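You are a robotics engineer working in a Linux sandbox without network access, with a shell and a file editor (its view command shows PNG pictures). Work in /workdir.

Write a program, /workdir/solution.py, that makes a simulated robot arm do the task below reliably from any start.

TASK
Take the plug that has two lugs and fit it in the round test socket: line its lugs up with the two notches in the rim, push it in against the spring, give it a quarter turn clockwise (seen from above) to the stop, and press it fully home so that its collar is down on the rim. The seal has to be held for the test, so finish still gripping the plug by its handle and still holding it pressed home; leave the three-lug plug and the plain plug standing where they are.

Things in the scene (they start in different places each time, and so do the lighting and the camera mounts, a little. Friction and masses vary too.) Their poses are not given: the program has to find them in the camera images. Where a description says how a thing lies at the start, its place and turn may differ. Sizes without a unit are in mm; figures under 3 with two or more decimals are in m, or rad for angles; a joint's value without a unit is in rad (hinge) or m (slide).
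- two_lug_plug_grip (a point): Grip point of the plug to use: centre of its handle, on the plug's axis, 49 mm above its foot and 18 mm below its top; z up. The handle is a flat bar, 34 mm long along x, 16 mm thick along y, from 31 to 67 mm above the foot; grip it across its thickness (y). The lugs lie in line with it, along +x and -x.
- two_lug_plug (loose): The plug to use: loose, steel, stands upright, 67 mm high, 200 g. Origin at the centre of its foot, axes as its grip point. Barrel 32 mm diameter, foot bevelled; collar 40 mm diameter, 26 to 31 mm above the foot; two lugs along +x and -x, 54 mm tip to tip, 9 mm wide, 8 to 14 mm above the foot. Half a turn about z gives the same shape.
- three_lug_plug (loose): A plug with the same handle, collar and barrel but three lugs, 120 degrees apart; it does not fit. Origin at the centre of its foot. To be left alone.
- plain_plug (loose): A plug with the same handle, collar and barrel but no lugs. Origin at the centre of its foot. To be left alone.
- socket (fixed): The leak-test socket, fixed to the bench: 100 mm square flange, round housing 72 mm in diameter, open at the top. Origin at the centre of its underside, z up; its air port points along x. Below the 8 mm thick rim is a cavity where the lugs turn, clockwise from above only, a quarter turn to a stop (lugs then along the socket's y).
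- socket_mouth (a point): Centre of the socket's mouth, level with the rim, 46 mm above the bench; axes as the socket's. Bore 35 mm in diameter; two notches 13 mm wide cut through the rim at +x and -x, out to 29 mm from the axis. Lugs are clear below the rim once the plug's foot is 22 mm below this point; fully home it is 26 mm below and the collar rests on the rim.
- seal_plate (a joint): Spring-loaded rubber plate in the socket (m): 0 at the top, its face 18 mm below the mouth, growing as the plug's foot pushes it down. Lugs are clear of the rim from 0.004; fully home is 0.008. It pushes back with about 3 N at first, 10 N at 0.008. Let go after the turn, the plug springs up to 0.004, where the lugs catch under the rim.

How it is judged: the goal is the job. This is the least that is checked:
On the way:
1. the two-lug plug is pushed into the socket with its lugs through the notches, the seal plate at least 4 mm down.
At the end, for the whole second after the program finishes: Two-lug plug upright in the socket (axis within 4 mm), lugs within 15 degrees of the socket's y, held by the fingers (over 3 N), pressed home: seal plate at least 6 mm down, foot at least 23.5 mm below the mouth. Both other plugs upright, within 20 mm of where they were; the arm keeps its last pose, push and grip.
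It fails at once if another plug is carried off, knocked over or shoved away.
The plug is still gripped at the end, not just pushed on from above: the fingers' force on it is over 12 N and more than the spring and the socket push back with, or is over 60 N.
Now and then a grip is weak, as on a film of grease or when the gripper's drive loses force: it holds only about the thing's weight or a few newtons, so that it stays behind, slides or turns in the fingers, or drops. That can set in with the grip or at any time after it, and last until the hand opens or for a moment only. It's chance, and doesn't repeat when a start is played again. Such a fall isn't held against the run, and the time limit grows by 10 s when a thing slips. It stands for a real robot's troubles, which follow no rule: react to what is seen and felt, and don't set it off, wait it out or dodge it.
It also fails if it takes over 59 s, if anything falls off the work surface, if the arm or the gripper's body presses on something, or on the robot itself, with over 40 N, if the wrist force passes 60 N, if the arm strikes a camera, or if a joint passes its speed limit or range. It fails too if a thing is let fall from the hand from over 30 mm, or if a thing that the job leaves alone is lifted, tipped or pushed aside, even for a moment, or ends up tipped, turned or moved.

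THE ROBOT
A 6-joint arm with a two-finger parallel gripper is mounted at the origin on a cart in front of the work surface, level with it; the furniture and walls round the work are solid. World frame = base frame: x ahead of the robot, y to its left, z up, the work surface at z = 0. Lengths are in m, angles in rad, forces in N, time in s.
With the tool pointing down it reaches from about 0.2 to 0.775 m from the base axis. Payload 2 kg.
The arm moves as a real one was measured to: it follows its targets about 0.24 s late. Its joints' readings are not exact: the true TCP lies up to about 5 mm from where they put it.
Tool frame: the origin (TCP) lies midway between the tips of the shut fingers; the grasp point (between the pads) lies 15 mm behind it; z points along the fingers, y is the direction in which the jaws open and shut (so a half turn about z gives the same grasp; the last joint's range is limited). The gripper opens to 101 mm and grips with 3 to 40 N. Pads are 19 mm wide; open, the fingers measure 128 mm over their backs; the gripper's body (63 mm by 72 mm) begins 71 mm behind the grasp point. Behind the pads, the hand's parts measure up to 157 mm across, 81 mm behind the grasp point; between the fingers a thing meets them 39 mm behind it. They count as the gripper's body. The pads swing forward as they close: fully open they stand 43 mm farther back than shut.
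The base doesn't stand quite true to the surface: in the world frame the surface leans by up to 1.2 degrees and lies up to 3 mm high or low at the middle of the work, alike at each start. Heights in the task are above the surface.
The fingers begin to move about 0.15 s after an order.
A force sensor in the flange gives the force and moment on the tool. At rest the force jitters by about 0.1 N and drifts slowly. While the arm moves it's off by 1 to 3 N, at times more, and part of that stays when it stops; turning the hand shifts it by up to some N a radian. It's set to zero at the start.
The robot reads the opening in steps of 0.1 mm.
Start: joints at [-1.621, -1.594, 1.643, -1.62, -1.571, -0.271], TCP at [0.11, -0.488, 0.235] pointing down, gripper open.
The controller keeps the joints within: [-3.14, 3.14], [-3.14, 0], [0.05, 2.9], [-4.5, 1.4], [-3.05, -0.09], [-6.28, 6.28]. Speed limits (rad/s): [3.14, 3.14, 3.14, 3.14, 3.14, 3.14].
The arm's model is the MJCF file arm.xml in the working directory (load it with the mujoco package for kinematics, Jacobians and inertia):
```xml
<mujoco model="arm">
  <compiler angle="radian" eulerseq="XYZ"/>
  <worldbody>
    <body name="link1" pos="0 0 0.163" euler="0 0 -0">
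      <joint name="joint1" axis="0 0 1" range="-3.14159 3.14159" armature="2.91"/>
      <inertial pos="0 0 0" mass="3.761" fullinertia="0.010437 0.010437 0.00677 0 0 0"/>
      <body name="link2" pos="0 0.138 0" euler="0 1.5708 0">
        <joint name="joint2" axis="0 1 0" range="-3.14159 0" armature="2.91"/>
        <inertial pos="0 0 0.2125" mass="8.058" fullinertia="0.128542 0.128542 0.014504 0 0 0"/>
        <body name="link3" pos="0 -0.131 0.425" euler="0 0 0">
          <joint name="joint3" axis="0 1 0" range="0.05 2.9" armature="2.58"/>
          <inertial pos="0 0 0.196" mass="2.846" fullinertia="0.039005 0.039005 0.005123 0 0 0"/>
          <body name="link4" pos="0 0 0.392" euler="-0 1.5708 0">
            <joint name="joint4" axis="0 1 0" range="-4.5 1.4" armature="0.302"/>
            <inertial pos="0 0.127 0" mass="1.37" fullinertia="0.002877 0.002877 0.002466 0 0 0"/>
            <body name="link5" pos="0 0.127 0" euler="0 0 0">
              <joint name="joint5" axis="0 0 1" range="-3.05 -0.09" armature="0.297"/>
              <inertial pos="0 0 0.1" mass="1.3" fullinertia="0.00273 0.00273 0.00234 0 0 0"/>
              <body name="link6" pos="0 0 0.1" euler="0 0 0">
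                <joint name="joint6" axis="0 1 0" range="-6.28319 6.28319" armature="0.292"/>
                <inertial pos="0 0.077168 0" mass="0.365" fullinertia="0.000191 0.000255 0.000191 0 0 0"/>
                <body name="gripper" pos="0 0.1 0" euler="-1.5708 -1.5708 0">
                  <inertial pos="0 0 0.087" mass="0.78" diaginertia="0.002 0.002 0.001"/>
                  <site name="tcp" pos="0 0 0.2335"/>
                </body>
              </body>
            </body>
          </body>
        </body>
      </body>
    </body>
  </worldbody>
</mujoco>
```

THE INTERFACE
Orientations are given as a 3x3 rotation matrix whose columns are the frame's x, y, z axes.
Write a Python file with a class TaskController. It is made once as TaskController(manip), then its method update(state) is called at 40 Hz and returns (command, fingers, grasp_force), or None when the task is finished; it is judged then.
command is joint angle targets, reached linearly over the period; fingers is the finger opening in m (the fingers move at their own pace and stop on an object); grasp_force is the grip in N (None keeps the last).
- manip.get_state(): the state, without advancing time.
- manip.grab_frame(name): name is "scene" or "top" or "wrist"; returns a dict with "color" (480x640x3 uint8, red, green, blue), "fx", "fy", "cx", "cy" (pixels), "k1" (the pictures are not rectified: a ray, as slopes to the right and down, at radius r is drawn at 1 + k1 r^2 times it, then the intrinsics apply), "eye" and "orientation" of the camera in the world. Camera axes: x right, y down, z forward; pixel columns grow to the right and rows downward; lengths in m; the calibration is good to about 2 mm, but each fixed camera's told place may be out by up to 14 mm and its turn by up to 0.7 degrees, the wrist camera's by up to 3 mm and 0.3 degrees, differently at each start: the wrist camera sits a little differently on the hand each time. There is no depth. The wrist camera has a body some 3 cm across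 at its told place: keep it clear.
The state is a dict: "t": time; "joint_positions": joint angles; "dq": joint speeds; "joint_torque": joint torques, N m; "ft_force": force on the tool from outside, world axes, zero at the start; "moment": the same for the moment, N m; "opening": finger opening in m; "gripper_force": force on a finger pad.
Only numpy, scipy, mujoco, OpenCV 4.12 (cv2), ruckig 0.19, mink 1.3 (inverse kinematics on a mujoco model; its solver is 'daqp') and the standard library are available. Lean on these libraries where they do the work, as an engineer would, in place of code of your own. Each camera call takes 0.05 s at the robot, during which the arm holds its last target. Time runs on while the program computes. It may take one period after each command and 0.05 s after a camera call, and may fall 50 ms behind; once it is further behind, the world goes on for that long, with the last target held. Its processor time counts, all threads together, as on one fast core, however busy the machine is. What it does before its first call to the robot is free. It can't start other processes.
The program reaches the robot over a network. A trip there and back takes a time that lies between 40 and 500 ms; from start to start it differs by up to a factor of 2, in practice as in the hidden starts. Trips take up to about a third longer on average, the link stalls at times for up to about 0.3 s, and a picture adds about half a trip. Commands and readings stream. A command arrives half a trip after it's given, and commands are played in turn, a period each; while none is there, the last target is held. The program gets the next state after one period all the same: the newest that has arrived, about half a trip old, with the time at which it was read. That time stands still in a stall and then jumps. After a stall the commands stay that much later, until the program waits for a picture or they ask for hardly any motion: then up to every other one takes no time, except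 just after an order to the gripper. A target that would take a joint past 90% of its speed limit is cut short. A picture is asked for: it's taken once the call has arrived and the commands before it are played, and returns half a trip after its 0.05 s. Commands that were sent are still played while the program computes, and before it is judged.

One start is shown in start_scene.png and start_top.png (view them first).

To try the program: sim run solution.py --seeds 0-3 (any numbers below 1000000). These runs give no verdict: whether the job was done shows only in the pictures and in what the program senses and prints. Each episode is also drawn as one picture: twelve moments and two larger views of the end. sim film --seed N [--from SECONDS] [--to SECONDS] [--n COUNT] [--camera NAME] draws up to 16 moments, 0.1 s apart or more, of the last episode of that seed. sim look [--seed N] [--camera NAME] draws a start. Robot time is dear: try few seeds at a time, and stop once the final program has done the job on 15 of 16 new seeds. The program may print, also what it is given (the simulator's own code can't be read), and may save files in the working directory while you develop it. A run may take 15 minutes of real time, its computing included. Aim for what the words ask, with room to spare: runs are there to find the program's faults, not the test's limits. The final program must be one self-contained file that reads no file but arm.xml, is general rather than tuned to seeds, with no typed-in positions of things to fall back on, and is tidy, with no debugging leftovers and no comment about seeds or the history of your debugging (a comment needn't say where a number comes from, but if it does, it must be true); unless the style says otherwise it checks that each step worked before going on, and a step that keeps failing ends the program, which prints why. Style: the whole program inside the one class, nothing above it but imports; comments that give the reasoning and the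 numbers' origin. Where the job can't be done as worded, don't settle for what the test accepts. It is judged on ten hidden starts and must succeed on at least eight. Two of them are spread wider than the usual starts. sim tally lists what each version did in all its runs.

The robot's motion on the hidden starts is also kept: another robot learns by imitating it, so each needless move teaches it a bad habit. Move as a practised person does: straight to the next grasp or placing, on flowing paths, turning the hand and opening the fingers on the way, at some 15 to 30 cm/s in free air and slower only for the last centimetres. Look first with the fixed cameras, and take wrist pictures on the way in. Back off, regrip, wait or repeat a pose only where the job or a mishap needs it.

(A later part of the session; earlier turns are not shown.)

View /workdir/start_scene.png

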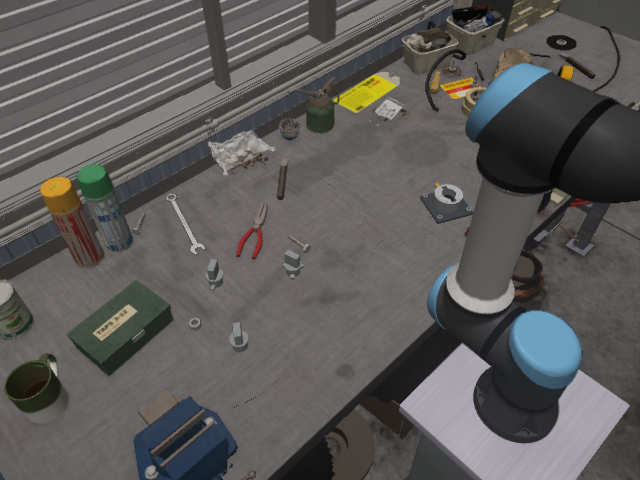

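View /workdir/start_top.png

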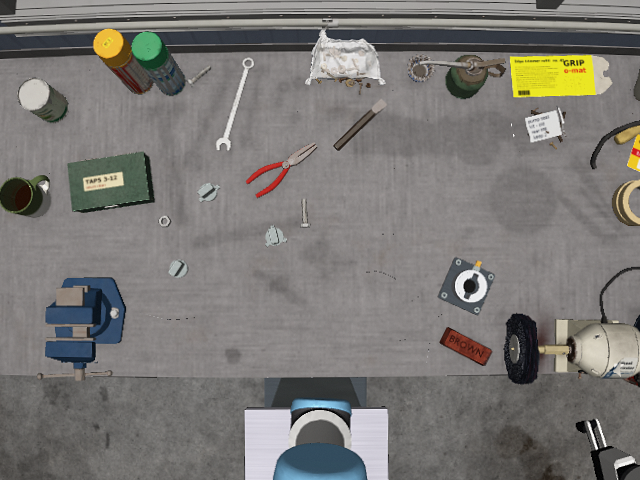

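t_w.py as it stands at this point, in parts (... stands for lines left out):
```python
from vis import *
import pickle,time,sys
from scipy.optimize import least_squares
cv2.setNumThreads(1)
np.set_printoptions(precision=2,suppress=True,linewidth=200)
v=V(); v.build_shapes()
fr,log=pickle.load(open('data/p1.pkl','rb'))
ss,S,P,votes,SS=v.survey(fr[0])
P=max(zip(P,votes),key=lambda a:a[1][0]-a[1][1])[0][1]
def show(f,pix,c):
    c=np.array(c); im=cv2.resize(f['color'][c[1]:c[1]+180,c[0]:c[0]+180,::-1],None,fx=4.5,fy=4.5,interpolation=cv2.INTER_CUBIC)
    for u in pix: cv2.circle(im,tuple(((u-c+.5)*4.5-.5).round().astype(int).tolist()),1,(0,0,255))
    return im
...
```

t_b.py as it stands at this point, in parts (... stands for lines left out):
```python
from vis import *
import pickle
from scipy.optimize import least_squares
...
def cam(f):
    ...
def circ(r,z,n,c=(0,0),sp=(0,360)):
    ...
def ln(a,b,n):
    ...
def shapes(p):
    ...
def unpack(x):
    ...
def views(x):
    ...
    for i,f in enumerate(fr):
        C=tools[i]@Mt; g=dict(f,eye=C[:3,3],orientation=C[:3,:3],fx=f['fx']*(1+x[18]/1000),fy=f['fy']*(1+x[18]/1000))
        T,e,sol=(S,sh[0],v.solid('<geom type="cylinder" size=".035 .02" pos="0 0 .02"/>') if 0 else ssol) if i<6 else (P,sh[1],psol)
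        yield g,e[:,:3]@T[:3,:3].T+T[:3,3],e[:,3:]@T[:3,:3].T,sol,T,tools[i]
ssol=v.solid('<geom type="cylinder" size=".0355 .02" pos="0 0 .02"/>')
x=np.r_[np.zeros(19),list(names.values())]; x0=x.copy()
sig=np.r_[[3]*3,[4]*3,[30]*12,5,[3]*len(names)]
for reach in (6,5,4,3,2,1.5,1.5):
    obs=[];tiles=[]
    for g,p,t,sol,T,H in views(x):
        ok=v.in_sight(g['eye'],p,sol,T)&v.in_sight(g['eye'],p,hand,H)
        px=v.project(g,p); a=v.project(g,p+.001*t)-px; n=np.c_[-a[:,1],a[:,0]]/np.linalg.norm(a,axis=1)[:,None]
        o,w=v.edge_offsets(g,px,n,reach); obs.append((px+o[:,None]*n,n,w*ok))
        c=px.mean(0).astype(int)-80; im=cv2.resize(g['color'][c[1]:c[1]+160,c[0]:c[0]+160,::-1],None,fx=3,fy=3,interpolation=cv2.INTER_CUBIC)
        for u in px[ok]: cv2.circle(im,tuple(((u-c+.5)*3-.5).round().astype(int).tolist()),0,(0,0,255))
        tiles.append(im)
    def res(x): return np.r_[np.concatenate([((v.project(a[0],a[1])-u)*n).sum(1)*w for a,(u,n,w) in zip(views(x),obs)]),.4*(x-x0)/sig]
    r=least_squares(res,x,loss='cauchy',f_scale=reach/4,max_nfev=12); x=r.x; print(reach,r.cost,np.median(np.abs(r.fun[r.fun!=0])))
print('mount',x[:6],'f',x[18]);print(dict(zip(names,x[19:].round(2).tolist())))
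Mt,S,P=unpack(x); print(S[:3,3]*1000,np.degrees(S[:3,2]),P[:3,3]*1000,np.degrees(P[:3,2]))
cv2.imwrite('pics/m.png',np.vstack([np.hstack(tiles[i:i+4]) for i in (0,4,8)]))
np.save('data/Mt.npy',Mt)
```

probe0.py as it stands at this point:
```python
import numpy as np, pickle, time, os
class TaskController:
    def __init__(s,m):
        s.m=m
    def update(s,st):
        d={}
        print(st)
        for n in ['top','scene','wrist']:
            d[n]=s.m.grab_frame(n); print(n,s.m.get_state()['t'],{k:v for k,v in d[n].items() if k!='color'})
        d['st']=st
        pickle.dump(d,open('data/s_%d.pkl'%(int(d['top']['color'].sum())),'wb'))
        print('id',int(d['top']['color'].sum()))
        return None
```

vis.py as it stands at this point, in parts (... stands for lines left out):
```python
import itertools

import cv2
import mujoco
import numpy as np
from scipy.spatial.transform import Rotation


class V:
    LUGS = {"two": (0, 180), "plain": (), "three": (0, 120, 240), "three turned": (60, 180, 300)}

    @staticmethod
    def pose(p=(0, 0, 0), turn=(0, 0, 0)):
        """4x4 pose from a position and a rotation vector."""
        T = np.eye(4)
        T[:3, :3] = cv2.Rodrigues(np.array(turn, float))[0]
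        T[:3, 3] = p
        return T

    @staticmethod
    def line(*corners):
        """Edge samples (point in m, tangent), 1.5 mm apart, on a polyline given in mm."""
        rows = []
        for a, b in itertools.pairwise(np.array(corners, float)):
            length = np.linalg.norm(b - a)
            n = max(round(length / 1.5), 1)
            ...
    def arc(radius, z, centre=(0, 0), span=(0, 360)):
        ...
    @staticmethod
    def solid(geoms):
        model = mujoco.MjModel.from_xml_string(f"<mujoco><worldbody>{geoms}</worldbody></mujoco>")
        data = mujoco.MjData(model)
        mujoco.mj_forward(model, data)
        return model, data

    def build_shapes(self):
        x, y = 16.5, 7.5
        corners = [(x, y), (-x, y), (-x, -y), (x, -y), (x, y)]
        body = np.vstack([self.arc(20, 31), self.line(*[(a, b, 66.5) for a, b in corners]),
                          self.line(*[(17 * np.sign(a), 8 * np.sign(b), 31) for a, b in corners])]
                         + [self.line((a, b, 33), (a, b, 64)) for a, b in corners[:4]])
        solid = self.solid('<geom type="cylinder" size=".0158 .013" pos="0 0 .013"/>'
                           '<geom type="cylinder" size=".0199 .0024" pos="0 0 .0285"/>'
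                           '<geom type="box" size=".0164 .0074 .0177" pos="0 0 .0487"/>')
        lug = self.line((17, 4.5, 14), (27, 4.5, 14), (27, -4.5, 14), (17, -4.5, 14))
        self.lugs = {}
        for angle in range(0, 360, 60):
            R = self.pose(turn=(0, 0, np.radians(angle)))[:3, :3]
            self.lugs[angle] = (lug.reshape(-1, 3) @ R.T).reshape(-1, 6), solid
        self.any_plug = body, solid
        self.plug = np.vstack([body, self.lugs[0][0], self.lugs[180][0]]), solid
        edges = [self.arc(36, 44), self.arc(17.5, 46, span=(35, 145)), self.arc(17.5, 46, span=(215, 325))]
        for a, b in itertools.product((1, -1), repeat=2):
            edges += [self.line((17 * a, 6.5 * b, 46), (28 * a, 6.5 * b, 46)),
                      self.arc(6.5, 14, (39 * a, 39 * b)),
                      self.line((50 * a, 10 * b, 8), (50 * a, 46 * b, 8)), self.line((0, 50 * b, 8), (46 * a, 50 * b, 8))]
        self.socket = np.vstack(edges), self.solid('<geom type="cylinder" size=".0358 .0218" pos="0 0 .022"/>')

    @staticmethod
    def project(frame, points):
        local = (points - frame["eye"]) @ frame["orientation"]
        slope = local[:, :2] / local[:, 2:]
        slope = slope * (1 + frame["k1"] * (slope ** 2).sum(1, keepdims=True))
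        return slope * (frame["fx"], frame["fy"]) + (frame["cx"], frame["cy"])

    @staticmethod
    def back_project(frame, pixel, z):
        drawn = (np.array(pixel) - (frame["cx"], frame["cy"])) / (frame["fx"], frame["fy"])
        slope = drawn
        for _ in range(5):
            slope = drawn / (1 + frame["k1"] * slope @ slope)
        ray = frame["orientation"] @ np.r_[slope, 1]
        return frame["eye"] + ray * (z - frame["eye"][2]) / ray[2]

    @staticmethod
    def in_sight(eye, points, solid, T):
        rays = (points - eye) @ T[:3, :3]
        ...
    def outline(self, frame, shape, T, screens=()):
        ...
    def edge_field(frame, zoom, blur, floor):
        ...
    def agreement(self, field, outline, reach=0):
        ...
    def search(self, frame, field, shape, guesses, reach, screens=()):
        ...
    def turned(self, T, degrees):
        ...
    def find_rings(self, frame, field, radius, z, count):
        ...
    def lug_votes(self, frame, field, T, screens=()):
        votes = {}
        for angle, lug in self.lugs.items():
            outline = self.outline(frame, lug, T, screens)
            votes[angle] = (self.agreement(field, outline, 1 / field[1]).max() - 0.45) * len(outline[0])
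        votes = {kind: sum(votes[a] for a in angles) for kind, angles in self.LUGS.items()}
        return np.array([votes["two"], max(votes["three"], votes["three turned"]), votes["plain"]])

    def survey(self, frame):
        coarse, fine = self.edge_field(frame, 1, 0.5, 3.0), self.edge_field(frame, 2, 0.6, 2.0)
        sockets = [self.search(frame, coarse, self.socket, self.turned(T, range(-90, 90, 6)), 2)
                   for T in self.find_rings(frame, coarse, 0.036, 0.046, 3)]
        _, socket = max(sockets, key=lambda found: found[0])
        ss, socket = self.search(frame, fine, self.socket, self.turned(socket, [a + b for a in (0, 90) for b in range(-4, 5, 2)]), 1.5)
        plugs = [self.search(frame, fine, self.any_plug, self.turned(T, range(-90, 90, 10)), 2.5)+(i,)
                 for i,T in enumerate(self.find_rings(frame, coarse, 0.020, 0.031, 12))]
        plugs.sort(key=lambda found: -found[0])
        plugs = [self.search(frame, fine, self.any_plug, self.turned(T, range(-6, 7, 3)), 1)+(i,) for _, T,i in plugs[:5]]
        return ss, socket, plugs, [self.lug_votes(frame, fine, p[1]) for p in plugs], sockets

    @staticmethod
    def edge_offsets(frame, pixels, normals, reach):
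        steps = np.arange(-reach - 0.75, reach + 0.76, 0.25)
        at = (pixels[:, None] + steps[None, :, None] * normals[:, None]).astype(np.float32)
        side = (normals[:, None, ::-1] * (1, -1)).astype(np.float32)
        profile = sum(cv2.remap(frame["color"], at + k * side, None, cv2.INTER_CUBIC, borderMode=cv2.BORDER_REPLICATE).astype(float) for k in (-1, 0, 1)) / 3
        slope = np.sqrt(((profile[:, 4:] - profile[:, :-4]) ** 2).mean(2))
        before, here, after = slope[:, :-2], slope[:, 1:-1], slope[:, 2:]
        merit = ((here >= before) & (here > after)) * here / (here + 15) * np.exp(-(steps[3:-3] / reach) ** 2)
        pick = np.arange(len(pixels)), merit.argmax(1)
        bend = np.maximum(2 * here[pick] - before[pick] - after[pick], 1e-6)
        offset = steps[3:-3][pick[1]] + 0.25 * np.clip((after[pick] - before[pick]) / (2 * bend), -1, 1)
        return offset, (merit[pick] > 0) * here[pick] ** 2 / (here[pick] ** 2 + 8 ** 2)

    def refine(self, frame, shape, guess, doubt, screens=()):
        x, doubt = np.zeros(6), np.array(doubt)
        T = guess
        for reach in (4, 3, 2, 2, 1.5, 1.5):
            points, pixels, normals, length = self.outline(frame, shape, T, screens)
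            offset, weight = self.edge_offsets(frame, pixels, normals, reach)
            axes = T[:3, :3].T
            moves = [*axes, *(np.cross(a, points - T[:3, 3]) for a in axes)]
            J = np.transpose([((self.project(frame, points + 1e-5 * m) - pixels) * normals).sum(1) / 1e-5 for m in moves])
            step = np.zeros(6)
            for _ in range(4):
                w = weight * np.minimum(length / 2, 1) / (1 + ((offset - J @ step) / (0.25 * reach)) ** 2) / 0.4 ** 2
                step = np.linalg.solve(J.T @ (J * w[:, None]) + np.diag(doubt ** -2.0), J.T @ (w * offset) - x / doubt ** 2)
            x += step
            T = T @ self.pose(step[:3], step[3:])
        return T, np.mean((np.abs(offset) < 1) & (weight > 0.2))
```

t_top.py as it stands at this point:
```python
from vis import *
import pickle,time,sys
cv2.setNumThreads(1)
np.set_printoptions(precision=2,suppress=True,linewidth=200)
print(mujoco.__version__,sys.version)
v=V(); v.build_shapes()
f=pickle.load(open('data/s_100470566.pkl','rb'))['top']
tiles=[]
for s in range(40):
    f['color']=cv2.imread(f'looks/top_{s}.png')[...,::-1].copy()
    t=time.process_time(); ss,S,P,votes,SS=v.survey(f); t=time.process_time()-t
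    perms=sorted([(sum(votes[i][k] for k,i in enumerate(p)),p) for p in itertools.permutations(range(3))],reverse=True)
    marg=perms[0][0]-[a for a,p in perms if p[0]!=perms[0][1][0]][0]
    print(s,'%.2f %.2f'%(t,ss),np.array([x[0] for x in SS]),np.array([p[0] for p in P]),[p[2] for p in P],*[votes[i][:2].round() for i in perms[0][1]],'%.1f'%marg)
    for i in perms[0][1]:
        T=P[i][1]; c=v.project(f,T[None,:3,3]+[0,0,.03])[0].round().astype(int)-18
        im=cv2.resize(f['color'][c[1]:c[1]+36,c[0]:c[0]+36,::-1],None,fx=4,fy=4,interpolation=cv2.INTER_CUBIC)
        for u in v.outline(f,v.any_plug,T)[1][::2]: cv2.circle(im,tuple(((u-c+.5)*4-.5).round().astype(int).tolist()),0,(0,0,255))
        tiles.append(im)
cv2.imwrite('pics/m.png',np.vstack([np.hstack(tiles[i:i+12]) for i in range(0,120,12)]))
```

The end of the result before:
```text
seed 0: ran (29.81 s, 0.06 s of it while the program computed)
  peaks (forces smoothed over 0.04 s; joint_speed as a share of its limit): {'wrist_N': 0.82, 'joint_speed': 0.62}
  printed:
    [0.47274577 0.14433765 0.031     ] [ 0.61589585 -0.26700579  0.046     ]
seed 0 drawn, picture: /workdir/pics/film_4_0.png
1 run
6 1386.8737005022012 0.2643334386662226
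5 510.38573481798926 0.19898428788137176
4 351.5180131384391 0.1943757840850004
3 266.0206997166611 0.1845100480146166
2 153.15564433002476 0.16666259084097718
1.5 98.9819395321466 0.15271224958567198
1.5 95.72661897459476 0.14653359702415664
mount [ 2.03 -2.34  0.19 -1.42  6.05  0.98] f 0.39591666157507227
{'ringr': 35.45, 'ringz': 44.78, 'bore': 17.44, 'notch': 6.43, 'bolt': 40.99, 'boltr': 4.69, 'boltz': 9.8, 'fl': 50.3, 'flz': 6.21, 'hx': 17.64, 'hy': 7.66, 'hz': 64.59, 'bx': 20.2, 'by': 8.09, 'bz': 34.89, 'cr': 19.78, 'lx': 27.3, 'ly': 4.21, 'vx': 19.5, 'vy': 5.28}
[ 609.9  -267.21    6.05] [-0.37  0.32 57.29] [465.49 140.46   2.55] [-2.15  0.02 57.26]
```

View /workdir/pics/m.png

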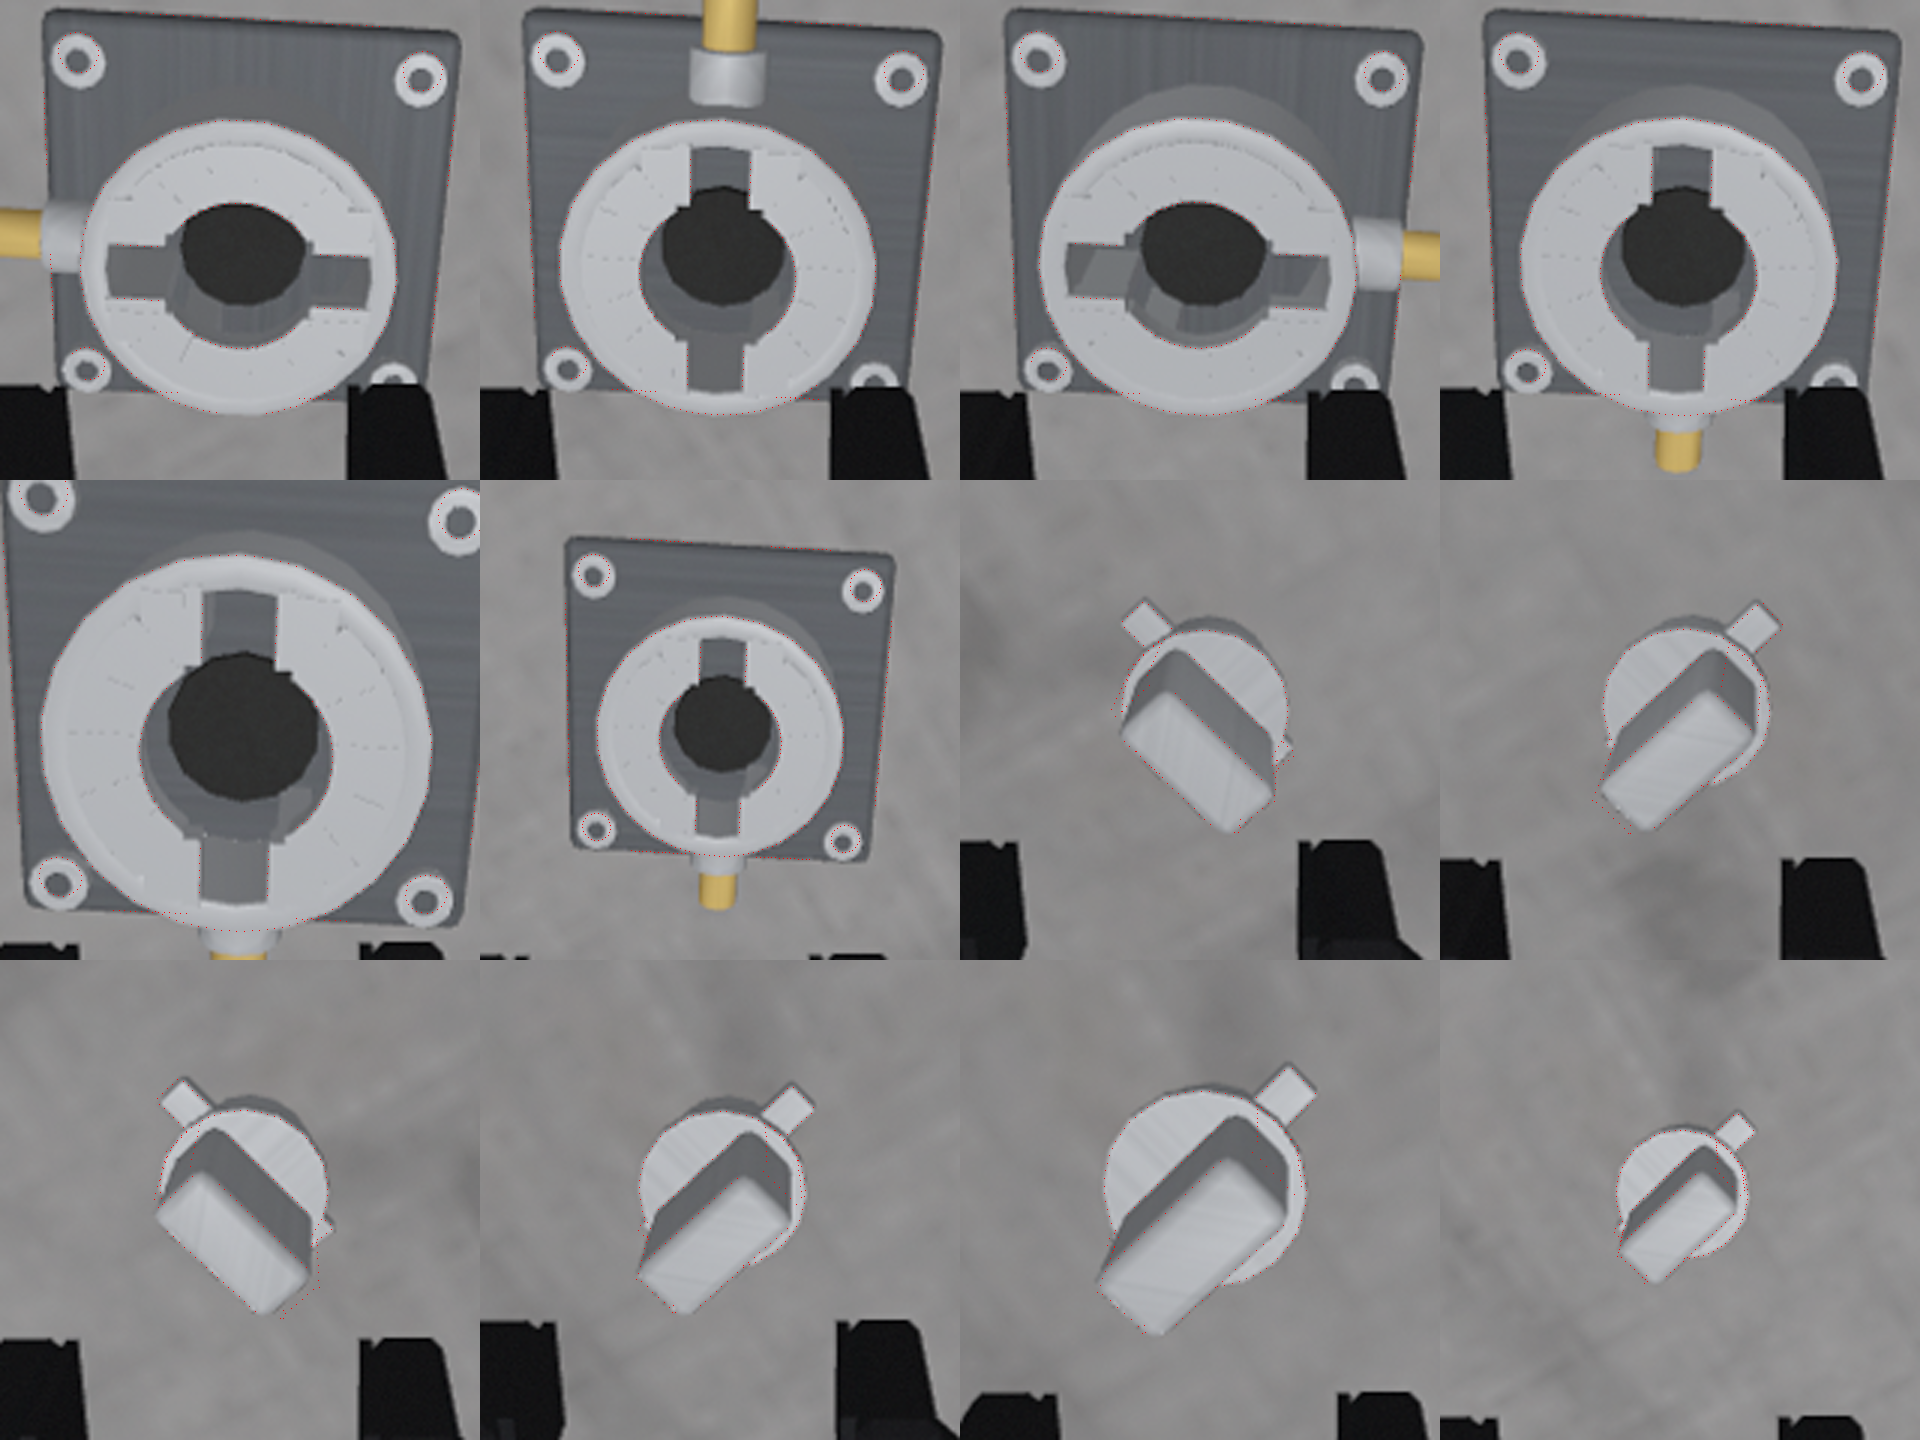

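```bash
cd /workdir; sed -i 's/^for reach in (6,5,4,3,2,1.5,1.5):/x[:15]=[2.03,-2.34,.19,-1.42,6.05,.98,.6,.5,3,0,0,0,3.3,1,2.5]\nfor reach in (2,1.5,1.5,1.5,1.5):/' t_b.py
cat >> t_b.py <<'E'
f1=pickle.load(open('data/p1.pkl','rb'))[0][1:]
for f in f1+[fr[10],fr[11]]:
    g=dict(f,eye=Mt[:3,3],orientation=Mt[:3,:3]); w=f['st']['opening']*500
    zt=-np.interp(w*2,[0,16,30,45],[0,1,3,7])
    print('open',w*2,zt)
    for s in (1,-1):
        for e in (v.line((9.5,s*w,zt-3),(9.5,s*w,zt-22)),v.line((7,s*w,zt),(-7,s*w,zt)),v.line((9.5,s*(w+5),zt),(9.5,s*(w+10),zt)),v.line((9.5,s*(w+12),zt-5),(9.5,s*(w+12),zt-22))):
            px=v.project(g,e[:,:3]); a=v.project(g,e[:,:3]+.001*e[:,3:])-px; n=np.c_[-a[:,1],a[:,0]]/np.linalg.norm(a,axis=1)[:,None]
            print(s,n[0],v.edge_offsets(g,px,n,5)[0])
f=fr[10]; cv2.imwrite('pics/m.png',cv2.resize((255*(f['color'][240:400,130:420,::-1]/255.)**.45).astype('uint8'),None,fx=6,fy=6,interpolation=cv2.INTER_CUBIC))
E
python t_b.py
```

View /workdir/pics/m.png

```text
2 113.65305112404624 0.1417221725742389
1.5 63.32460133259026 0.12602407966697463
1.5 63.2264521282626 0.1259288868292586
1.5 63.4492336419964 0.12688045694568328
1.5 63.017096412152405 0.12499020365780501
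mount [ 2.1  -2.31  0.18 -1.81  5.82 -0.18] f 1.8471549376552474
{'ringr': 35.38, 'ringz': 44.79, 'bore': 17.41, 'notch': 6.42, 'bolt': 39.95, 'boltr': 6.18, 'boltz': 15.96, 'fl': 49.64, 'flz': 8.93, 'hx': 16.55, 'hy': 7.64, 'hz': 64.64, 'bx': 16.97, 'by': 8.03, 'bz': 34.68, 'cr': 19.74, 'lx': 26.67, 'ly': 4.19, 'vx': 15.94, 'vy': 7.17}
[ 609.86 -267.17    6.27] [-0.32  0.25 57.29] [464.48 140.28   2.78] [-0.36  0.34 57.29]
open 44.958 -6.9887999999999995
1 [-1.    0.05] [0.12 0.2  0.28 0.35 0.44 0.53 0.59 0.71 0.92 1.25 1.31 1.4  1.49]
1 [-1.   -0.01] [-0.15 -0.18 -0.21 -0.22  0.12  0.05  0.02 -0.03 -0.05]
1 [-0.  1.] [-1.6 -1.6 -1.6]
1 [-0.98  0.18] [-2.57 -2.62 -2.64 -2.62 -2.67 -2.72 -2.71 -2.78 -2.8  -2.79 -2.82]
-1 [-0.92 -0.4 ] [-1.6  -2.5  -3.6  -4.7  -2.3   0.47  0.51  0.61 -2.71  0.72 -1.72  0.18  1.44]
-1 [-1.   0.1] [0.33 0.22 0.23 0.35 0.23 0.19 0.25 0.39 0.17]
-1 [ 0. -1.] [1.   0.94 0.96]
-1 [-0.87 -0.5 ] [1.91 2.07 2.   2.03 2.   2.   2.04 2.02 2.15 2.15 2.17]
open 16.002 -1.0002857142857142
1 [-0.99 -0.1 ] [0.13 0.03 0.14 0.46 0.41 0.31 0.24 0.09 0.05 0.27 0.42 0.35 0.27]
1 [-1.    0.02] [0.78 1.53 1.71 1.82 2.58 2.84 2.96 3.41 3.95]
1 [-0.  1.] [-0.98 -0.99 -1.01]
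1 [-1.    0.03] [-2.66 -2.85 -2.88 -2.83 -2.82 -2.83 -2.79 -2.74 -2.77 -2.83 -2.77]
-1 [-0.96 -0.27] [-0.63 -1.06 -1.54 -2.26 -2.75 -3.42 -3.85 -4.35 -4.82 -3.15 -0.05 -0.09 -4.52]
-1 [-1.    0.06] [0.57 0.43 0.35 0.4  0.47 0.49 0.4  0.41 0.26]
-1 [ 0. -1.] [0.49 0.51 0.5 ]
-1 [-0.92 -0.38] [2.23 2.37 2.36 2.38 2.33 2.33 2.5  2.5  2.46 2.47 2.57]
open -0.0 -0.0
1 [-0.98 -0.19] [ 4.75  4.34 -0.35 -0.25 -0.18  2.03  1.27  1.77  2.29  0.77  2.23  0.62 -2.52]
1 [-1.    0.04] [-3.31  1.7  -2.11  1.95  0.05  1.23 -1.81 -3.59 -0.44]
1 [-0.  1.] [-0.77 -0.81 -0.76]
1 [-1.   -0.06] [-2.95 -3.04 -3.14 -3.23 -3.33 -3.43 -3.51 -3.58 -3.69 -3.85 -3.99]
-1 [-0.98 -0.19] [ 4.75  4.34 -0.35 -0.25 -0.18  2.03  1.27  1.77  2.29  0.77  2.23  0.62 -2.52]
-1 [-1.    0.04] [-3.31  1.7  -2.11  1.95  0.05  1.23 -1.81 -3.59 -0.44]
-1 [ 0. -1.] [0.54 0.53 0.52]
-1 [-0.95 -0.31] [2.59 2.54 2.56 2.56 2.61 2.61 2.68 2.61 2.68 2.63 2.72]
open 29.971999999999998 -2.9959999999999996
1 [-1.   -0.03] [ 0.26  0.24  0.24  0.21  0.18  0.12  0.06  0.08  0.06  0.03 -0.04 -0.07 -0.08]
1 [-1.  0.] [0.44 0.49 0.48 0.56 0.58 0.59 0.73 0.88 1.  ]
1 [-0.  1.] [-0.89 -0.89 -0.9 ]
1 [-0.99  0.1 ] [-2.57 -2.58 -2.61 -2.58 -2.56 -2.54 -2.58 -2.68 -2.63 -2.91 -2.96]
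-1 [-0.94 -0.34] [-1.   -1.62 -2.34 -2.96 -3.48 -4.02 -2.56 -3.01 -3.78 -4.24 -2.5  -2.84  0.04]
-1 [-1.    0.08] [0.62 0.67 0.8  0.59 0.57 0.53 0.7  0.33 0.38]
-1 [ 0. -1.] [0.73 0.77 0.78]
-1 [-0.9  -0.44] [2.15 2.26 2.26 2.27 2.23 2.29 2.34 2.32 2.38 2.32 2.32]
open 44.958 -6.9887999999999995
1 [-1.    0.05] [0.12 0.2  0.28 0.35 0.44 0.52 0.59 0.76 1.09 1.21 1.3  1.37 1.47]
1 [-1.   -0.01] [-0.15 -0.19 -0.22 -0.13  0.07  0.04  0.   -0.06 -0.07]
1 [-0.  1.] [-1.6 -1.6 -1.6]
1 [-0.98  0.18] [-2.54 -2.57 -2.58 -2.59 -2.62 -2.69 -2.7  -2.74 -2.76 -2.77 -2.81]
-1 [-0.92 -0.4 ] [-1.62 -2.5  -3.68 -4.71  0.11  2.57  0.12 -0.25  1.14  0.5  -2.59 -1.69  1.79]
-1 [-1.   0.1] [0.32 0.2  0.13 0.28 0.2  0.12 0.21 0.31 0.15]
-1 [ 0. -1.] [1.06 0.96 1.  ]
-1 [-0.87 -0.5 ] [1.91 2.07 2.   2.05 2.01 2.02 2.05 2.03 2.15 2.14 2.17]
open 44.958 -6.9887999999999995
1 [-1.    0.05] [0.12 0.2  0.28 0.35 0.44 0.53 0.6  0.69 0.91 1.22 1.29 1.39 1.43]
1 [-1.   -0.01] [-0.15 -0.18 -0.22 -0.22  0.07  0.03 -0.05 -0.03 -0.1 ]
1 [-0.  1.] [-1.59 -1.6  -1.6 ]
1 [-0.98  0.18] [-2.55 -2.55 -2.56 -2.59 -2.65 -2.69 -2.7  -2.76 -2.77 -2.79 -2.81]
-1 [-0.92 -0.4 ] [-1.61 -2.47 -3.6  -4.67 -0.97 -2.04 -4.93 -1.31 -0.58 -0.49 -0.27  0.08 -0.8 ]
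-1 [-1.   0.1] [0.38 0.24 0.22 0.33 0.22 0.17 0.26 0.37 0.18]
-1 [ 0. -1.] [1.03 1.   0.94]
-1 [-0.87 -0.5 ] [1.9  2.06 1.98 2.03 2.   2.02 2.05 2.02 2.16 2.14 2.17]
```

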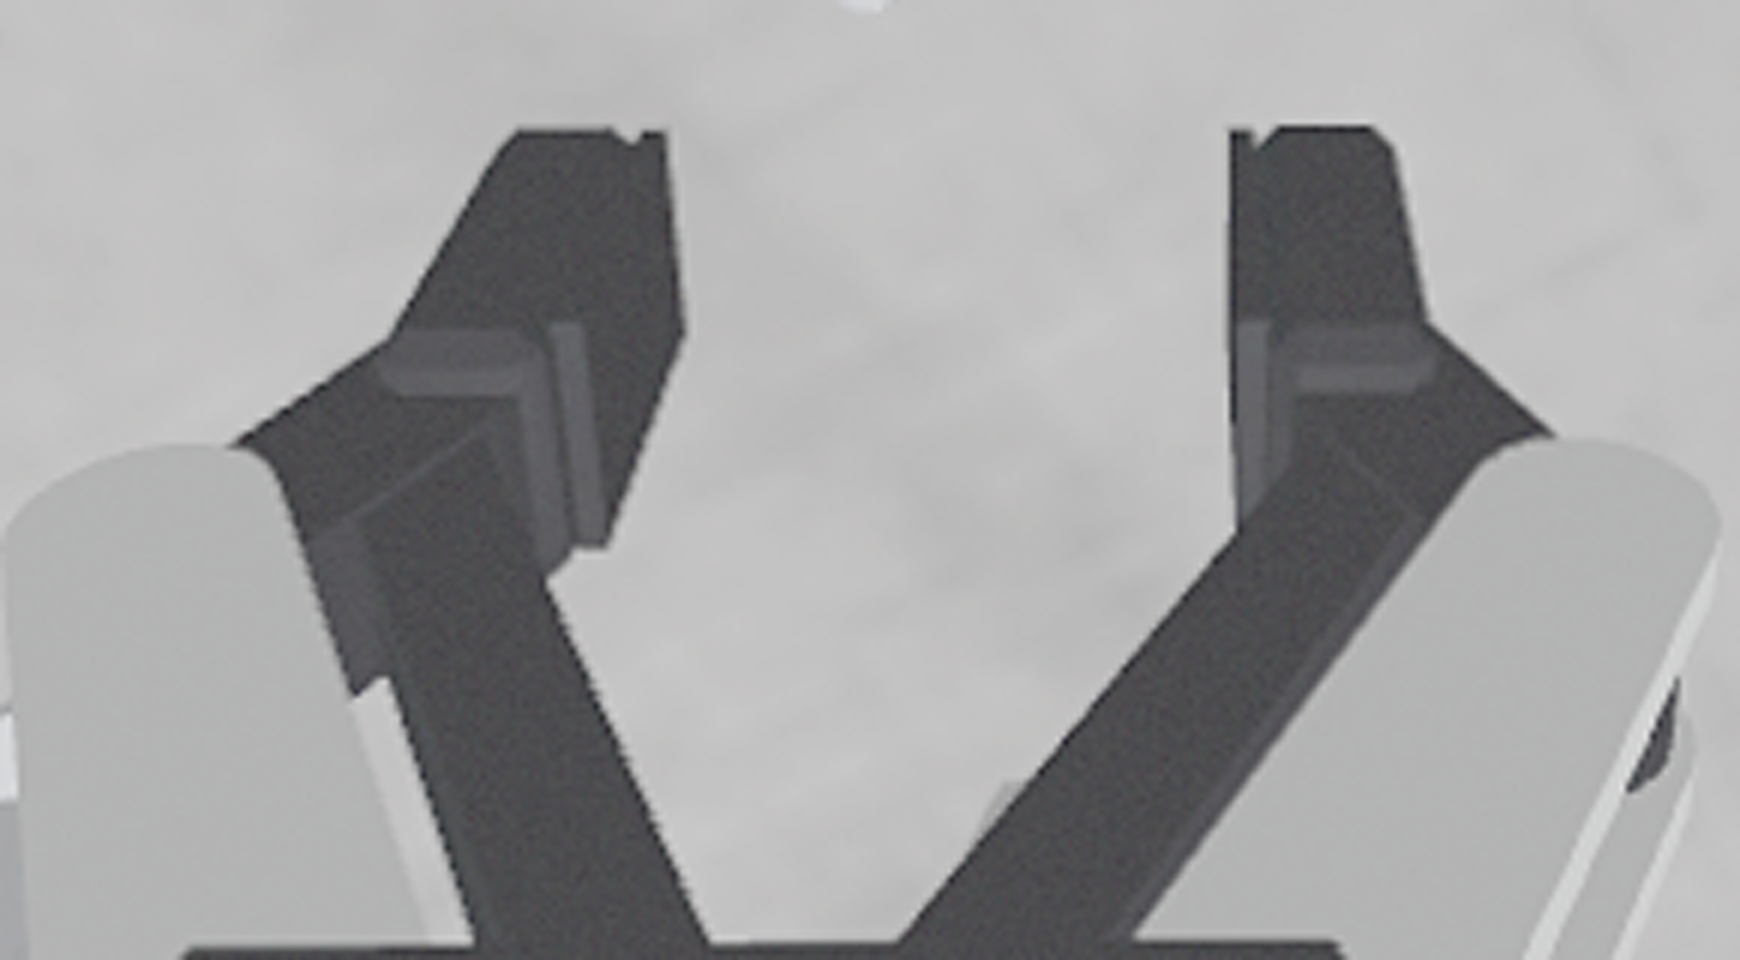

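```bash
cd /workdir; cat > mk1.py <<'E'
v=open('vis.py').read()
v=v.replace("class V:","class TaskController:").replace("import numpy as np\n","import numpy as np\nimport ruckig\n")
a=v.index("    def build_shapes"); b=v.index("    @staticmethod\n    def project")
v=v[:a]+'''    def build_shapes(self):
        body, socket, fingers = [self.arc(19.8, 31)], [self.arc(35.45, 44.8)], []
        for a, b in itertools.product((1, -1), repeat=2):
            body += [self.line((0, 7.65 * b, 65), (14 * a, 7.65 * b, 65)),
                     self.line((16.6 * a, 0, 65), (16.6 * a, 5.5 * b, 65)),
                     self.line((0, 8 * b, 34.5), (14 * a, 8 * b, 34.5)),
                     self.line((17 * a, 0, 34.5), (17 * a, 5.5 * b, 34.5)),
                     self.line((16 * a, 7.2 * b, 36), (16 * a, 7.2 * b, 63))]
            socket += [self.arc(17.45, 46, span=(90 * a, 90 * a + 50) if b > 0 else (90 * a - 50, 90 * a)),
                       self.line((17 * a, 6.45 * b, 46), (28 * a, 6.45 * b, 46)),
                       self.arc(6.2, 16, (40 * a, 40 * b)),
                       self.line((49.7 * a, 10 * b, 9), (49.7 * a, 45 * b, 9)),
                       self.line((0, 49.7 * b, 9), (33 * a, 49.7 * b, 9))]
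        solid = self.solid('<geom type="cylinder" size=".0158 .013" pos="0 0 .013"/>'
                           '<geom type="cylinder" size=".0197 .0024" pos="0 0 .0285"/>'
                           '<geom type="box" size=".0159 .0071 .0168" pos="0 0 .048"/>')
        lug = self.line((17, 4.3, 14), (26.8, 4.3, 14), (26.8, -4.3, 14), (17, -4.3, 14))
        self.lugs = {}
        for angle in range(0, 360, 60):
            R = self.pose(turn=(0, 0, np.radians(angle)))[:3, :3]
            self.lugs[angle] = (lug.reshape(-1, 3) @ R.T).reshape(-1, 6), solid
        self.any_plug = np.vstack(body), solid
        self.plug = np.vstack([*body, self.lugs[0][0], self.lugs[180][0]]), solid
        self.socket = np.vstack(socket), self.solid('<geom type="cylinder" size=".0353 .022" pos="0 0 .022"/>')
        w, z = 22.5, -6.3
        for b in (1, -1):
            fingers += [self.line((9, b * w, z), (-8, b * w, z)),
                        self.line((9.8, b * (w + 4.5), z), (9.8, b * (w + 10.5), z)),
                        self.line((9.5, b * (w + 13.15), z - 4), (9.5, b * (w + 13.15), z - 22))]
        self.fingertips = np.vstack(fingers), self.solid("")
        self.hand = {w: self.solid(f'<geom type="box" size=".011 .0075 .03" pos="0 {w / 2 + .0068} {z - .029}"/>'
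                                   f'<geom type="box" size=".011 .0075 .03" pos="0 {-w / 2 - .0068} {z - .029}"/>'
                                   f'<geom type="box" size=".012 .02 .03" pos="0 {w / 2 + .019} {z - .06}"/>'
                                   f'<geom type="box" size=".012 .02 .03" pos="0 {-w / 2 - .019} {z - .06}"/>')
                     for w, z in ((0.045, -0.0063), (0.016, -0.001))}

'''+v[b:v.index("    def survey")]+v[v.index("    @staticmethod\n    def edge_offsets"):]
v+='''
    def survey(self, frame):
        coarse, fine = self.edge_field(frame, 1, 0.5, 3.0), self.edge_field(frame, 2, 0.6, 2.0)
        sockets = [self.search(frame, coarse, self.socket, self.turned(T, range(-90, 90, 6)), 2)
                   for T in self.find_rings(frame, coarse, 0.036, 0.046, 3)]
        _, socket = max(sockets, key=lambda found: found[0])
        ss, socket = self.search(frame, fine, self.socket, self.turned(socket, [a + b for a in (0, 90) for b in range(-4, 5, 2)]), 1.5)
        colour = cv2.blur(frame["color"], (11, 11)).astype(float)
        bench = np.median(colour[::8, ::8])
        plugs = []
        for T in self.find_rings(frame, coarse, 0.020, 0.031, 40):
            u, v = self.project(frame, T[None, :3, 3] + (0, 0, 0.031))[0].round().astype(int)
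            if colour[v, u].min() > 0.8 * max(bench, colour[v, u].max()):
                plugs.append(self.search(frame, fine, self.any_plug, self.turned(T, range(-90, 90, 10)), 4))
        plugs.sort(key=lambda found: -found[0])
        plugs = [self.search(frame, fine, self.any_plug, self.turned(T, range(-6, 7, 3)), 1) for _, T in plugs[:5]]
        votes = [self.lug_votes(frame, fine, T) + 100 * s for s, T in plugs]
        best = sorted(itertools.permutations(range(len(plugs)), 3), key=lambda p: -sum(votes[i][k] for k, i in enumerate(p)))
        self.dbg = ss, plugs, votes, best
        return socket, [plugs[i][1] for i in dict.fromkeys(p[0] for p in best)]

    DOWN = np.diag([1.0, -1, -1, 1])

    def __init__(self, manip):
        cv2.setNumThreads(1)
        self.manip = manip
        self.model = mujoco.MjModel.from_xml_path("arm.xml")
        self.data = mujoco.MjData(self.model)
        self.build_shapes()
        self.steps = self.job()
        self.fingers = 0.101
        self.phase = ''

    def update(self, state):
        self.state = state
        try:
            next(self.steps)
        except StopIteration:
            return None
        return self.q.copy(), self.fingers, 40.0

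    def tool(self, q=None):
        self.data.qpos[:] = self.state["joint_positions"] if q is None else q
        mujoco.mj_kinematics(self.model, self.data)
        T = self.pose(self.data.site_xpos[0])
        T[:3, :3] = self.data.site_xmat[0].reshape(3, 3)
        return T

    def aim(self, T):
        J = np.zeros((6, 6))
        for _ in range(3):
            at = self.tool(self.q)
            mujoco.mj_comPos(self.model, self.data)
            mujoco.mj_jacSite(self.model, self.data, J[:3], J[3:], 0)
            self.q = self.q + np.linalg.solve(J, self.between(at, T))
        self.target = T

    @staticmethod
    def between(A, B):
        return np.r_[B[:3, 3] - A[:3, 3], Rotation.from_matrix(B[:3, :3] @ A[:3, :3].T).as_rotvec()]

    def leg(self, step, speed):
        length = max(np.linalg.norm(step[:3]), 0.2 * np.linalg.norm(step[3:]), 1e-6)
        ask, path = ruckig.InputParameter(1), ruckig.Trajectory(1)
        ask.target_position, ask.max_velocity, ask.max_acceleration, ask.max_jerk = [length], [speed], [0.9], [6.0]
        ruckig.Ruckig(1).calculate(ask, path)
        times = np.arange(1, int(path.duration * 40) + 2) / 40
        return np.outer([path.at_time(t)[0][0] / length for t in times], step)

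    def path(self, *legs):
        total = np.zeros((max(start + len(leg) for start, leg in legs), 6))
        for start, leg in legs:
            total[start:start + len(leg)] += leg
            total[start + len(leg):] += leg[-1]
        origin = self.target
        for step in total:
            T = self.pose(turn=step[3:]) @ origin
            T[:3, 3] = origin[:3, 3] + step[:3]
            self.aim(T)
            yield

    def travel(self, goal, cruise, clear_out, clear_in, speed=0.3, down_speed=0.15):
        up = self.leg(np.r_[0, 0, cruise - self.target[2, 3], 0, 0, 0], 0.25)
        down = self.leg(np.r_[0, 0, goal[2, 3] - cruise, 0, 0, 0], down_speed)
        across = self.leg(self.between(self.target, goal) * (1, 1, 0, 1, 1, 1), speed)
        start = int(np.sum(self.target[2, 3] + up[:, 2] < clear_out))
        early = int(np.sum(cruise + down[:, 2] >= clear_in))
        yield from self.path((0, up), (start, across), (max(start + len(across) - early, 0), down))

    def move(self, goal, speed):
        yield from self.path((0, self.leg(self.between(self.target, goal), speed)))

    def settle(self, tolerance):
        for _ in range(60):
            if np.linalg.norm(self.between(self.tool(), self.target) * (1, 1, 1, .1, .1, .1)) < tolerance:
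                return
            yield

    def camera(self, frame):
        T = self.pose(frame["eye"])
        T[:3, :3] = frame["orientation"]
        return T

    def seen_from(self, frame, T):
        return dict(frame, eye=T[:3, 3], orientation=T[:3, :3])

    def nearest(self, T, to):
        return T if T[:3, 0] @ to[:3, 0] >= 0 else self.turned(T, [180])[0]

    def wrench(self):
        return np.r_[self.state["ft_force"], self.state["moment"]]

    def note(self,name,*a):
        self.phase=name
        f=lambda x:(np.r_[x[:3,3]*1000,np.degrees(Rotation.from_matrix(x[:3,:3]).as_euler('zxy'))].round(2).tolist() if np.shape(x)==(4,4) else np.round(x,3))
        print('%.2f'%self.state['t'],name,*map(f,a))

    def job(self):
        inv = np.linalg.inv
        self.q = np.array(self.state["joint_positions"])
        self.target = self.tool()
        socket, plugs = self.survey(self.manip.grab_frame("top"))
        told = inv(self.target) @ self.camera(self.manip.grab_frame("wrist"))
        plug = self.nearest(plugs[0], np.eye(4))
        self.note('survey', plug, socket)
        for i, _ in enumerate(self.travel(plug @ self.pose((0, 0, 0.12)) @ self.DOWN, self.target[2, 3], 0, 0)):
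            if i == 40: self.fingers = 0.045
            yield
        yield from self.settle(0.012)
        frame = self.manip.grab_frame("wrist")
        tool = self.camera(frame) @ inv(told)
        field = self.edge_field(frame, 0.5, 0.7, 3.0)
        local = self.seen_from(frame, told)
        s, T = self.search(local, self.edge_field(frame, 0.5, 0.7, 15.0), self.fingertips, [np.eye(4)], 12)
        T, q = self.refine(local, self.fingertips, T, [.002] * 3 + [.002] * 3)
        self.note('fingers', T, s, q)
        mount = inv(T) @ told
        frame = self.seen_from(frame, tool @ mount)
        hand = [(self.hand[0.045], tool)]
        s, seen = self.search(frame, field, self.any_plug, self.turned(plug, range(-18, 19, 6)), 56)
        seen, q = self.refine(frame, self.plug, seen, [.02, .02, .02, .005, .005, .2], hand)
        self.note('plug', seen, s, q, self.lug_votes(frame, self.edge_field(frame, 1, 0.7, 3.0), seen, hand))
        socket[:2, 3] += (seen - plug)[:2, 3]
        grip = seen @ self.pose((0, 0, 0.035)) @ self.DOWN
        self.fingers = 0.034
        yield from self.travel(grip, self.target[2, 3], 0, seen[2, 3] + 0.067, 0.15, 0.1)
        yield from self.settle(0.006)
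        self.fingers = 0
        self.note('close')
        for _ in range(60):
            if self.state["gripper_force"] > 25: break
            yield
        self.note('gripped', self.state["gripper_force"], self.state["opening"]*1000)
        socket = self.nearest(socket, seen)
        yield from self.travel(socket @ self.pose((0, 0, 0.135)) @ self.DOWN, 0.135, 0.11, 0)
        yield from self.settle(0.004)
        frame = self.manip.grab_frame("wrist")
        tool = self.camera(frame) @ inv(told)
        frame = self.seen_from(frame, tool @ mount)
        if self.state["opening"] < 0.012:
            self.note('LOST'); return
        field = self.edge_field(frame, 0.5, 0.7, 3.0)
        hand = [(self.hand[0.016], tool)]
        held, q = self.refine(frame, self.plug, tool @ self.DOWN @ self.pose((0, 0, -0.035)), [.002, .001, .003, .003, .01, .005], hand)
        self.note('held', inv(tool @ self.DOWN) @ held, q)
        s, socket = self.search(frame, field, self.socket, self.turned(socket, (-3, 0, 3)), 40, hand + [(self.plug[1], held)])
        socket, q = self.refine(frame, self.socket, socket, [.02, .02, .02, .01, .01, .2], hand + [(self.plug[1], held)])
        self.note('socket', socket, s, q)
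        grip = inv(held) @ tool
        at = lambda depth, turn=0: socket @ self.pose((0, 0, 0.046 - depth), (0, 0, -np.radians(turn))) @ grip
        self.ref = socket, grip
        yield from self.travel(at(-0.004), self.target[2, 3], 0, at(-0.01)[2, 3], 0.1, 0.1)
        zero = self.zero = self.wrench()
        self.note('insert')
        for _ in self.move(at(0.024), 0.015):
            if (self.wrench() - zero)[2] > 14:
                self.note('BLOCKED'); self.aim(self.tool()); yield; return
            yield
        yield from self.settle(0.0005)
        self.note('turn')
        yield from self.move(at(0.024, 85), 0.25)
        for _ in self.move(at(0.024, 100), 0.015):
            if (self.wrench() - zero)[5] > 0.35: break
            yield
        self.note('stop')
        for _ in range(20): yield
        self.note('press')
        for _ in self.move(self.target @ self.pose((0, 0, 0.008)), 0.002):
            if (self.wrench() - zero)[2] > 14: break
            yield
        self.note('hold')
        for _ in range(30): yield
        self.manip.grab_frame("wrist")
'''
open('sol1.py','w').write(v)
E
python mk1.py
cat > dbg_tail.py <<'E'


import pickle, time as _time
_Base = TaskController
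class _M:
    def __init__(s,m,o): s.m=m; s.o=o; s.frames=[]
    def get_state(s): return s.m.get_state()
    def grab_frame(s,n):
        f=s.m.grab_frame(n); s.frames.append(dict(f,name=n,st=s.o.state)); return f
class TaskController(_Base):
    def __init__(s,m):
        s._m=_M(m,s); s._log=[]; _Base.__init__(s,s._m)
    def update(s,st):
        try: r=_Base.update(s,st)
        except Exception:
            import traceback; print(traceback.format_exc()); r=None
        s._log.append((st,s.target.copy(),s.fingers,s.phase))
        if r is None:
            n='data/r_%d.pkl'%(int(s._m.frames[0]['color'].sum())%100000); print(n)
            pickle.dump((s._m.frames,s._log,getattr(s,'ref',None),getattr(s,'zero',None)),open(n,'wb'))
        return r
E
cat sol1.py dbg_tail.py > dbg.py
cat > t_top.py <<'E'
from sol1 import *
import pickle,time,sys
np.set_printoptions(precision=2,suppress=True,linewidth=200)
v=TaskController(None)
f=pickle.load(open('data/s_100470566.pkl','rb'))['top']
for s in range(40):
    f['color']=cv2.imread(f'looks/top_{s}.png')[...,::-1].copy()
    t=time.process_time(); v.survey(f); t=time.process_time()-t
    ss,P,votes,best=v.dbg; sc=lambda p:sum(votes[i][k] for k,i in enumerate(p))
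    print(s,'%.2f %.2f'%(t,ss),np.array([p[0] for p in P]),best[0],'%.1f'%(sc(best[0])-[sc(p) for p in best if p[0]!=best[0][0]][0]))
E
python t_top.py && sim run dbg.py --seeds 0-1
```

```text
0 0.40 0.94 [0.74 0.66 0.66 0.41 0.39] (2, 1, 0) 21.7
1 0.37 0.91 [0.78 0.71 0.62 0.45 0.42] (0, 2, 1) 15.4
2 0.36 0.92 [0.71 0.71 0.69 0.46 0.44] (2, 1, 0) 24.4
3 0.36 0.96 [0.77 0.74 0.62 0.45 0.44] (1, 2, 0) 15.0
4 0.36 0.96 [0.8  0.71 0.58 0.43 0.41] (1, 2, 0) 21.7
5 0.36 0.88 [0.71 0.62 0.61 0.44 0.46] (0, 2, 1) 14.9
6 0.32 0.93 [0.78 0.7  0.68 0.44 0.41] (2, 1, 0) 24.0
7 0.36 0.92 [0.65 0.62 0.5  0.48 0.39] (1, 2, 0) 15.6
8 0.34 0.93 [0.67 0.68 0.66 0.4  0.41] (0, 2, 1) 27.3
9 0.36 0.93 [0.72 0.66 0.63 0.44 0.43] (0, 2, 1) 14.3
10 0.33 0.89 [0.74 0.68 0.65 0.45 0.42] (1, 2, 0) 17.8
11 0.34 0.93 [0.79 0.76 0.68 0.39 0.34] (2, 1, 0) 25.9
12 0.35 0.91 [0.76 0.68 0.68 0.46 0.43] (1, 2, 0) 24.0
13 0.36 0.92 [0.76 0.74 0.67 0.46 0.42] (1, 2, 0) 18.2
14 0.32 0.95 [0.73 0.69 0.62 0.41 0.39] (1, 2, 0) 15.7
15 0.38 0.94 [0.83 0.71 0.67 0.41 0.39] (1, 2, 0) 16.4
16 0.38 0.93 [0.8  0.73 0.68 0.45 0.44] (1, 2, 0) 22.3
17 0.34 0.91 [0.71 0.65 0.68 0.46 0.42] (2, 0, 1) 23.1
18 0.38 0.91 [0.71 0.69 0.6  0.39 0.42] (1, 2, 0) 22.8
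19 0.38 0.92 [0.8  0.7  0.61 0.43 0.41] (1, 2, 0) 19.7
20 0.32 0.91 [0.71 0.67 0.66 0.42 0.36] (1, 2, 0) 15.7
21 0.32 0.91 [0.67 0.62 0.52 0.42 0.36] (1, 2, 0) 11.0
22 0.32 0.89 [0.78 0.67 0.62 0.42 0.36] (1, 2, 0) 13.3
23 0.38 0.93 [0.77 0.76 0.72 0.43 0.43] (1, 0, 2) 24.5
24 0.37 0.95 [0.8  0.74 0.63 0.46 0.41] (1, 2, 0) 20.7
25 0.37 0.90 [0.73 0.66 0.59 0.4  0.39] (2, 1, 0) 2.1
26 0.37 0.92 [0.67 0.67 0.64 0.47 0.41] (1, 2, 0) 22.5
27 0.38 0.87 [0.73 0.7  0.63 0.43 0.49] (0, 2, 1) 12.6
28 0.35 0.95 [0.79 0.74 0.66 0.42 0.4 ] (1, 2, 0) 22.7
29 0.31 0.95 [0.82 0.7  0.62 0.43 0.39] (1, 2, 0) 20.2
30 0.35 0.92 [0.8  0.78 0.62 0.42 0.42] (1, 2, 0) 19.5
31 0.38 0.89 [0.74 0.72 0.52 0.42 0.4 ] (1, 2, 0) 13.3
32 0.36 0.91 [0.73 0.65 0.65 0.43 0.4 ] (1, 0, 2) 19.2
33 0.33 0.93 [0.67 0.68 0.63 0.45 0.41] (1, 2, 0) 23.4
34 0.38 0.93 [0.72 0.72 0.64 0.47 0.47] (1, 2, 0) 14.3
35 0.37 0.91 [0.73 0.65 0.59 0.47 0.43] (1, 2, 0) 16.9
36 0.29 0.92 [0.72 0.69 0.6  0.4  0.4 ] (1, 2, 0) 18.8
37 0.33 0.94 [0.64 0.63 0.61 0.41 0.39] (2, 1, 0) 12.9
38 0.34 0.93 [0.66 0.66 0.62 0.41 0.4 ] (2, 1, 0) 20.0
39 0.40 0.94 [0.75 0.72 0.67 0.47 0.43] (1, 2, 0) 21.9
seed 0: ran (20.25 s, 0.37 s of it while the program computed)
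  peaks (forces smoothed over 0.04 s; joint_speed as a share of its limit): {'wrist_N': 15.51, 'joint_speed': 0.4}
  printed:
    0.00 survey [472.75, 143.24, 0.0, 13.0, 0.0, 0.0] [616.58, -266.4, -0.0, -34.0, 0.0, 0.0]
    3.85 fingers [-1.67, 1.26, -0.37, -0.09, 0.15, 0.02] 0.893 1.0
    3.85 plug [464.14, 140.73, 1.94, 12.57, -0.23, -0.19] 0.848 0.941 [ 8.387 -1.519  0.   ]
    5.36 close
    5.80 gripped 35.614 15.113
    8.57 held [1.03, -0.1, -33.49, 0.0, -0.11, 0.26] 0.913
    8.57 socket [609.95, -267.0, 5.92, -33.64, -0.34, -0.31] 0.876 1.0
    9.45 insert
    12.97 turn
    16.92 stop
    17.42 press
    17.97 hold
    data/r_38338.pkl
seed 1: ran (20.93 s, 0.41 s of it while the program computed)
  peaks (forces smoothed over 0.04 s; joint_speed as a share of its limit): {'wrist_N': 13.88, 'joint_speed': 0.4}
  printed:
    0.00 survey [414.62, 365.07, 0.0, 63.0, 0.0, 0.0] [496.57, -217.82, -0.0, 30.0, 0.0, 0.0]
    4.57 fingers [-1.37, -1.58, 0.36, -0.05, 0.14, 0.02] 0.901 1.0
    4.57 plug [424.13, 343.85, 1.21, 61.01, -0.21, 0.16] 0.765 0.966 [ 5.928 -7.616  0.   ]
    6.17 close
    6.62 gripped 35.467 15.113
    9.93 held [0.55, -0.08, -34.69, -0.12, -0.31, 0.28] 0.868
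    9.93 socket [503.84, -237.42, 4.69, 30.53, -0.41, -0.42] 0.892 1.0
    10.87 insert
    13.37 turn
    17.50 stop
    17.99 press
    18.60 hold
    data/r_70566.pkl
seed 0 drawn, picture: /workdir/pics/film_6_0.png
seed 1 drawn, picture: /workdir/pics/film_6_1.png
2 run
```

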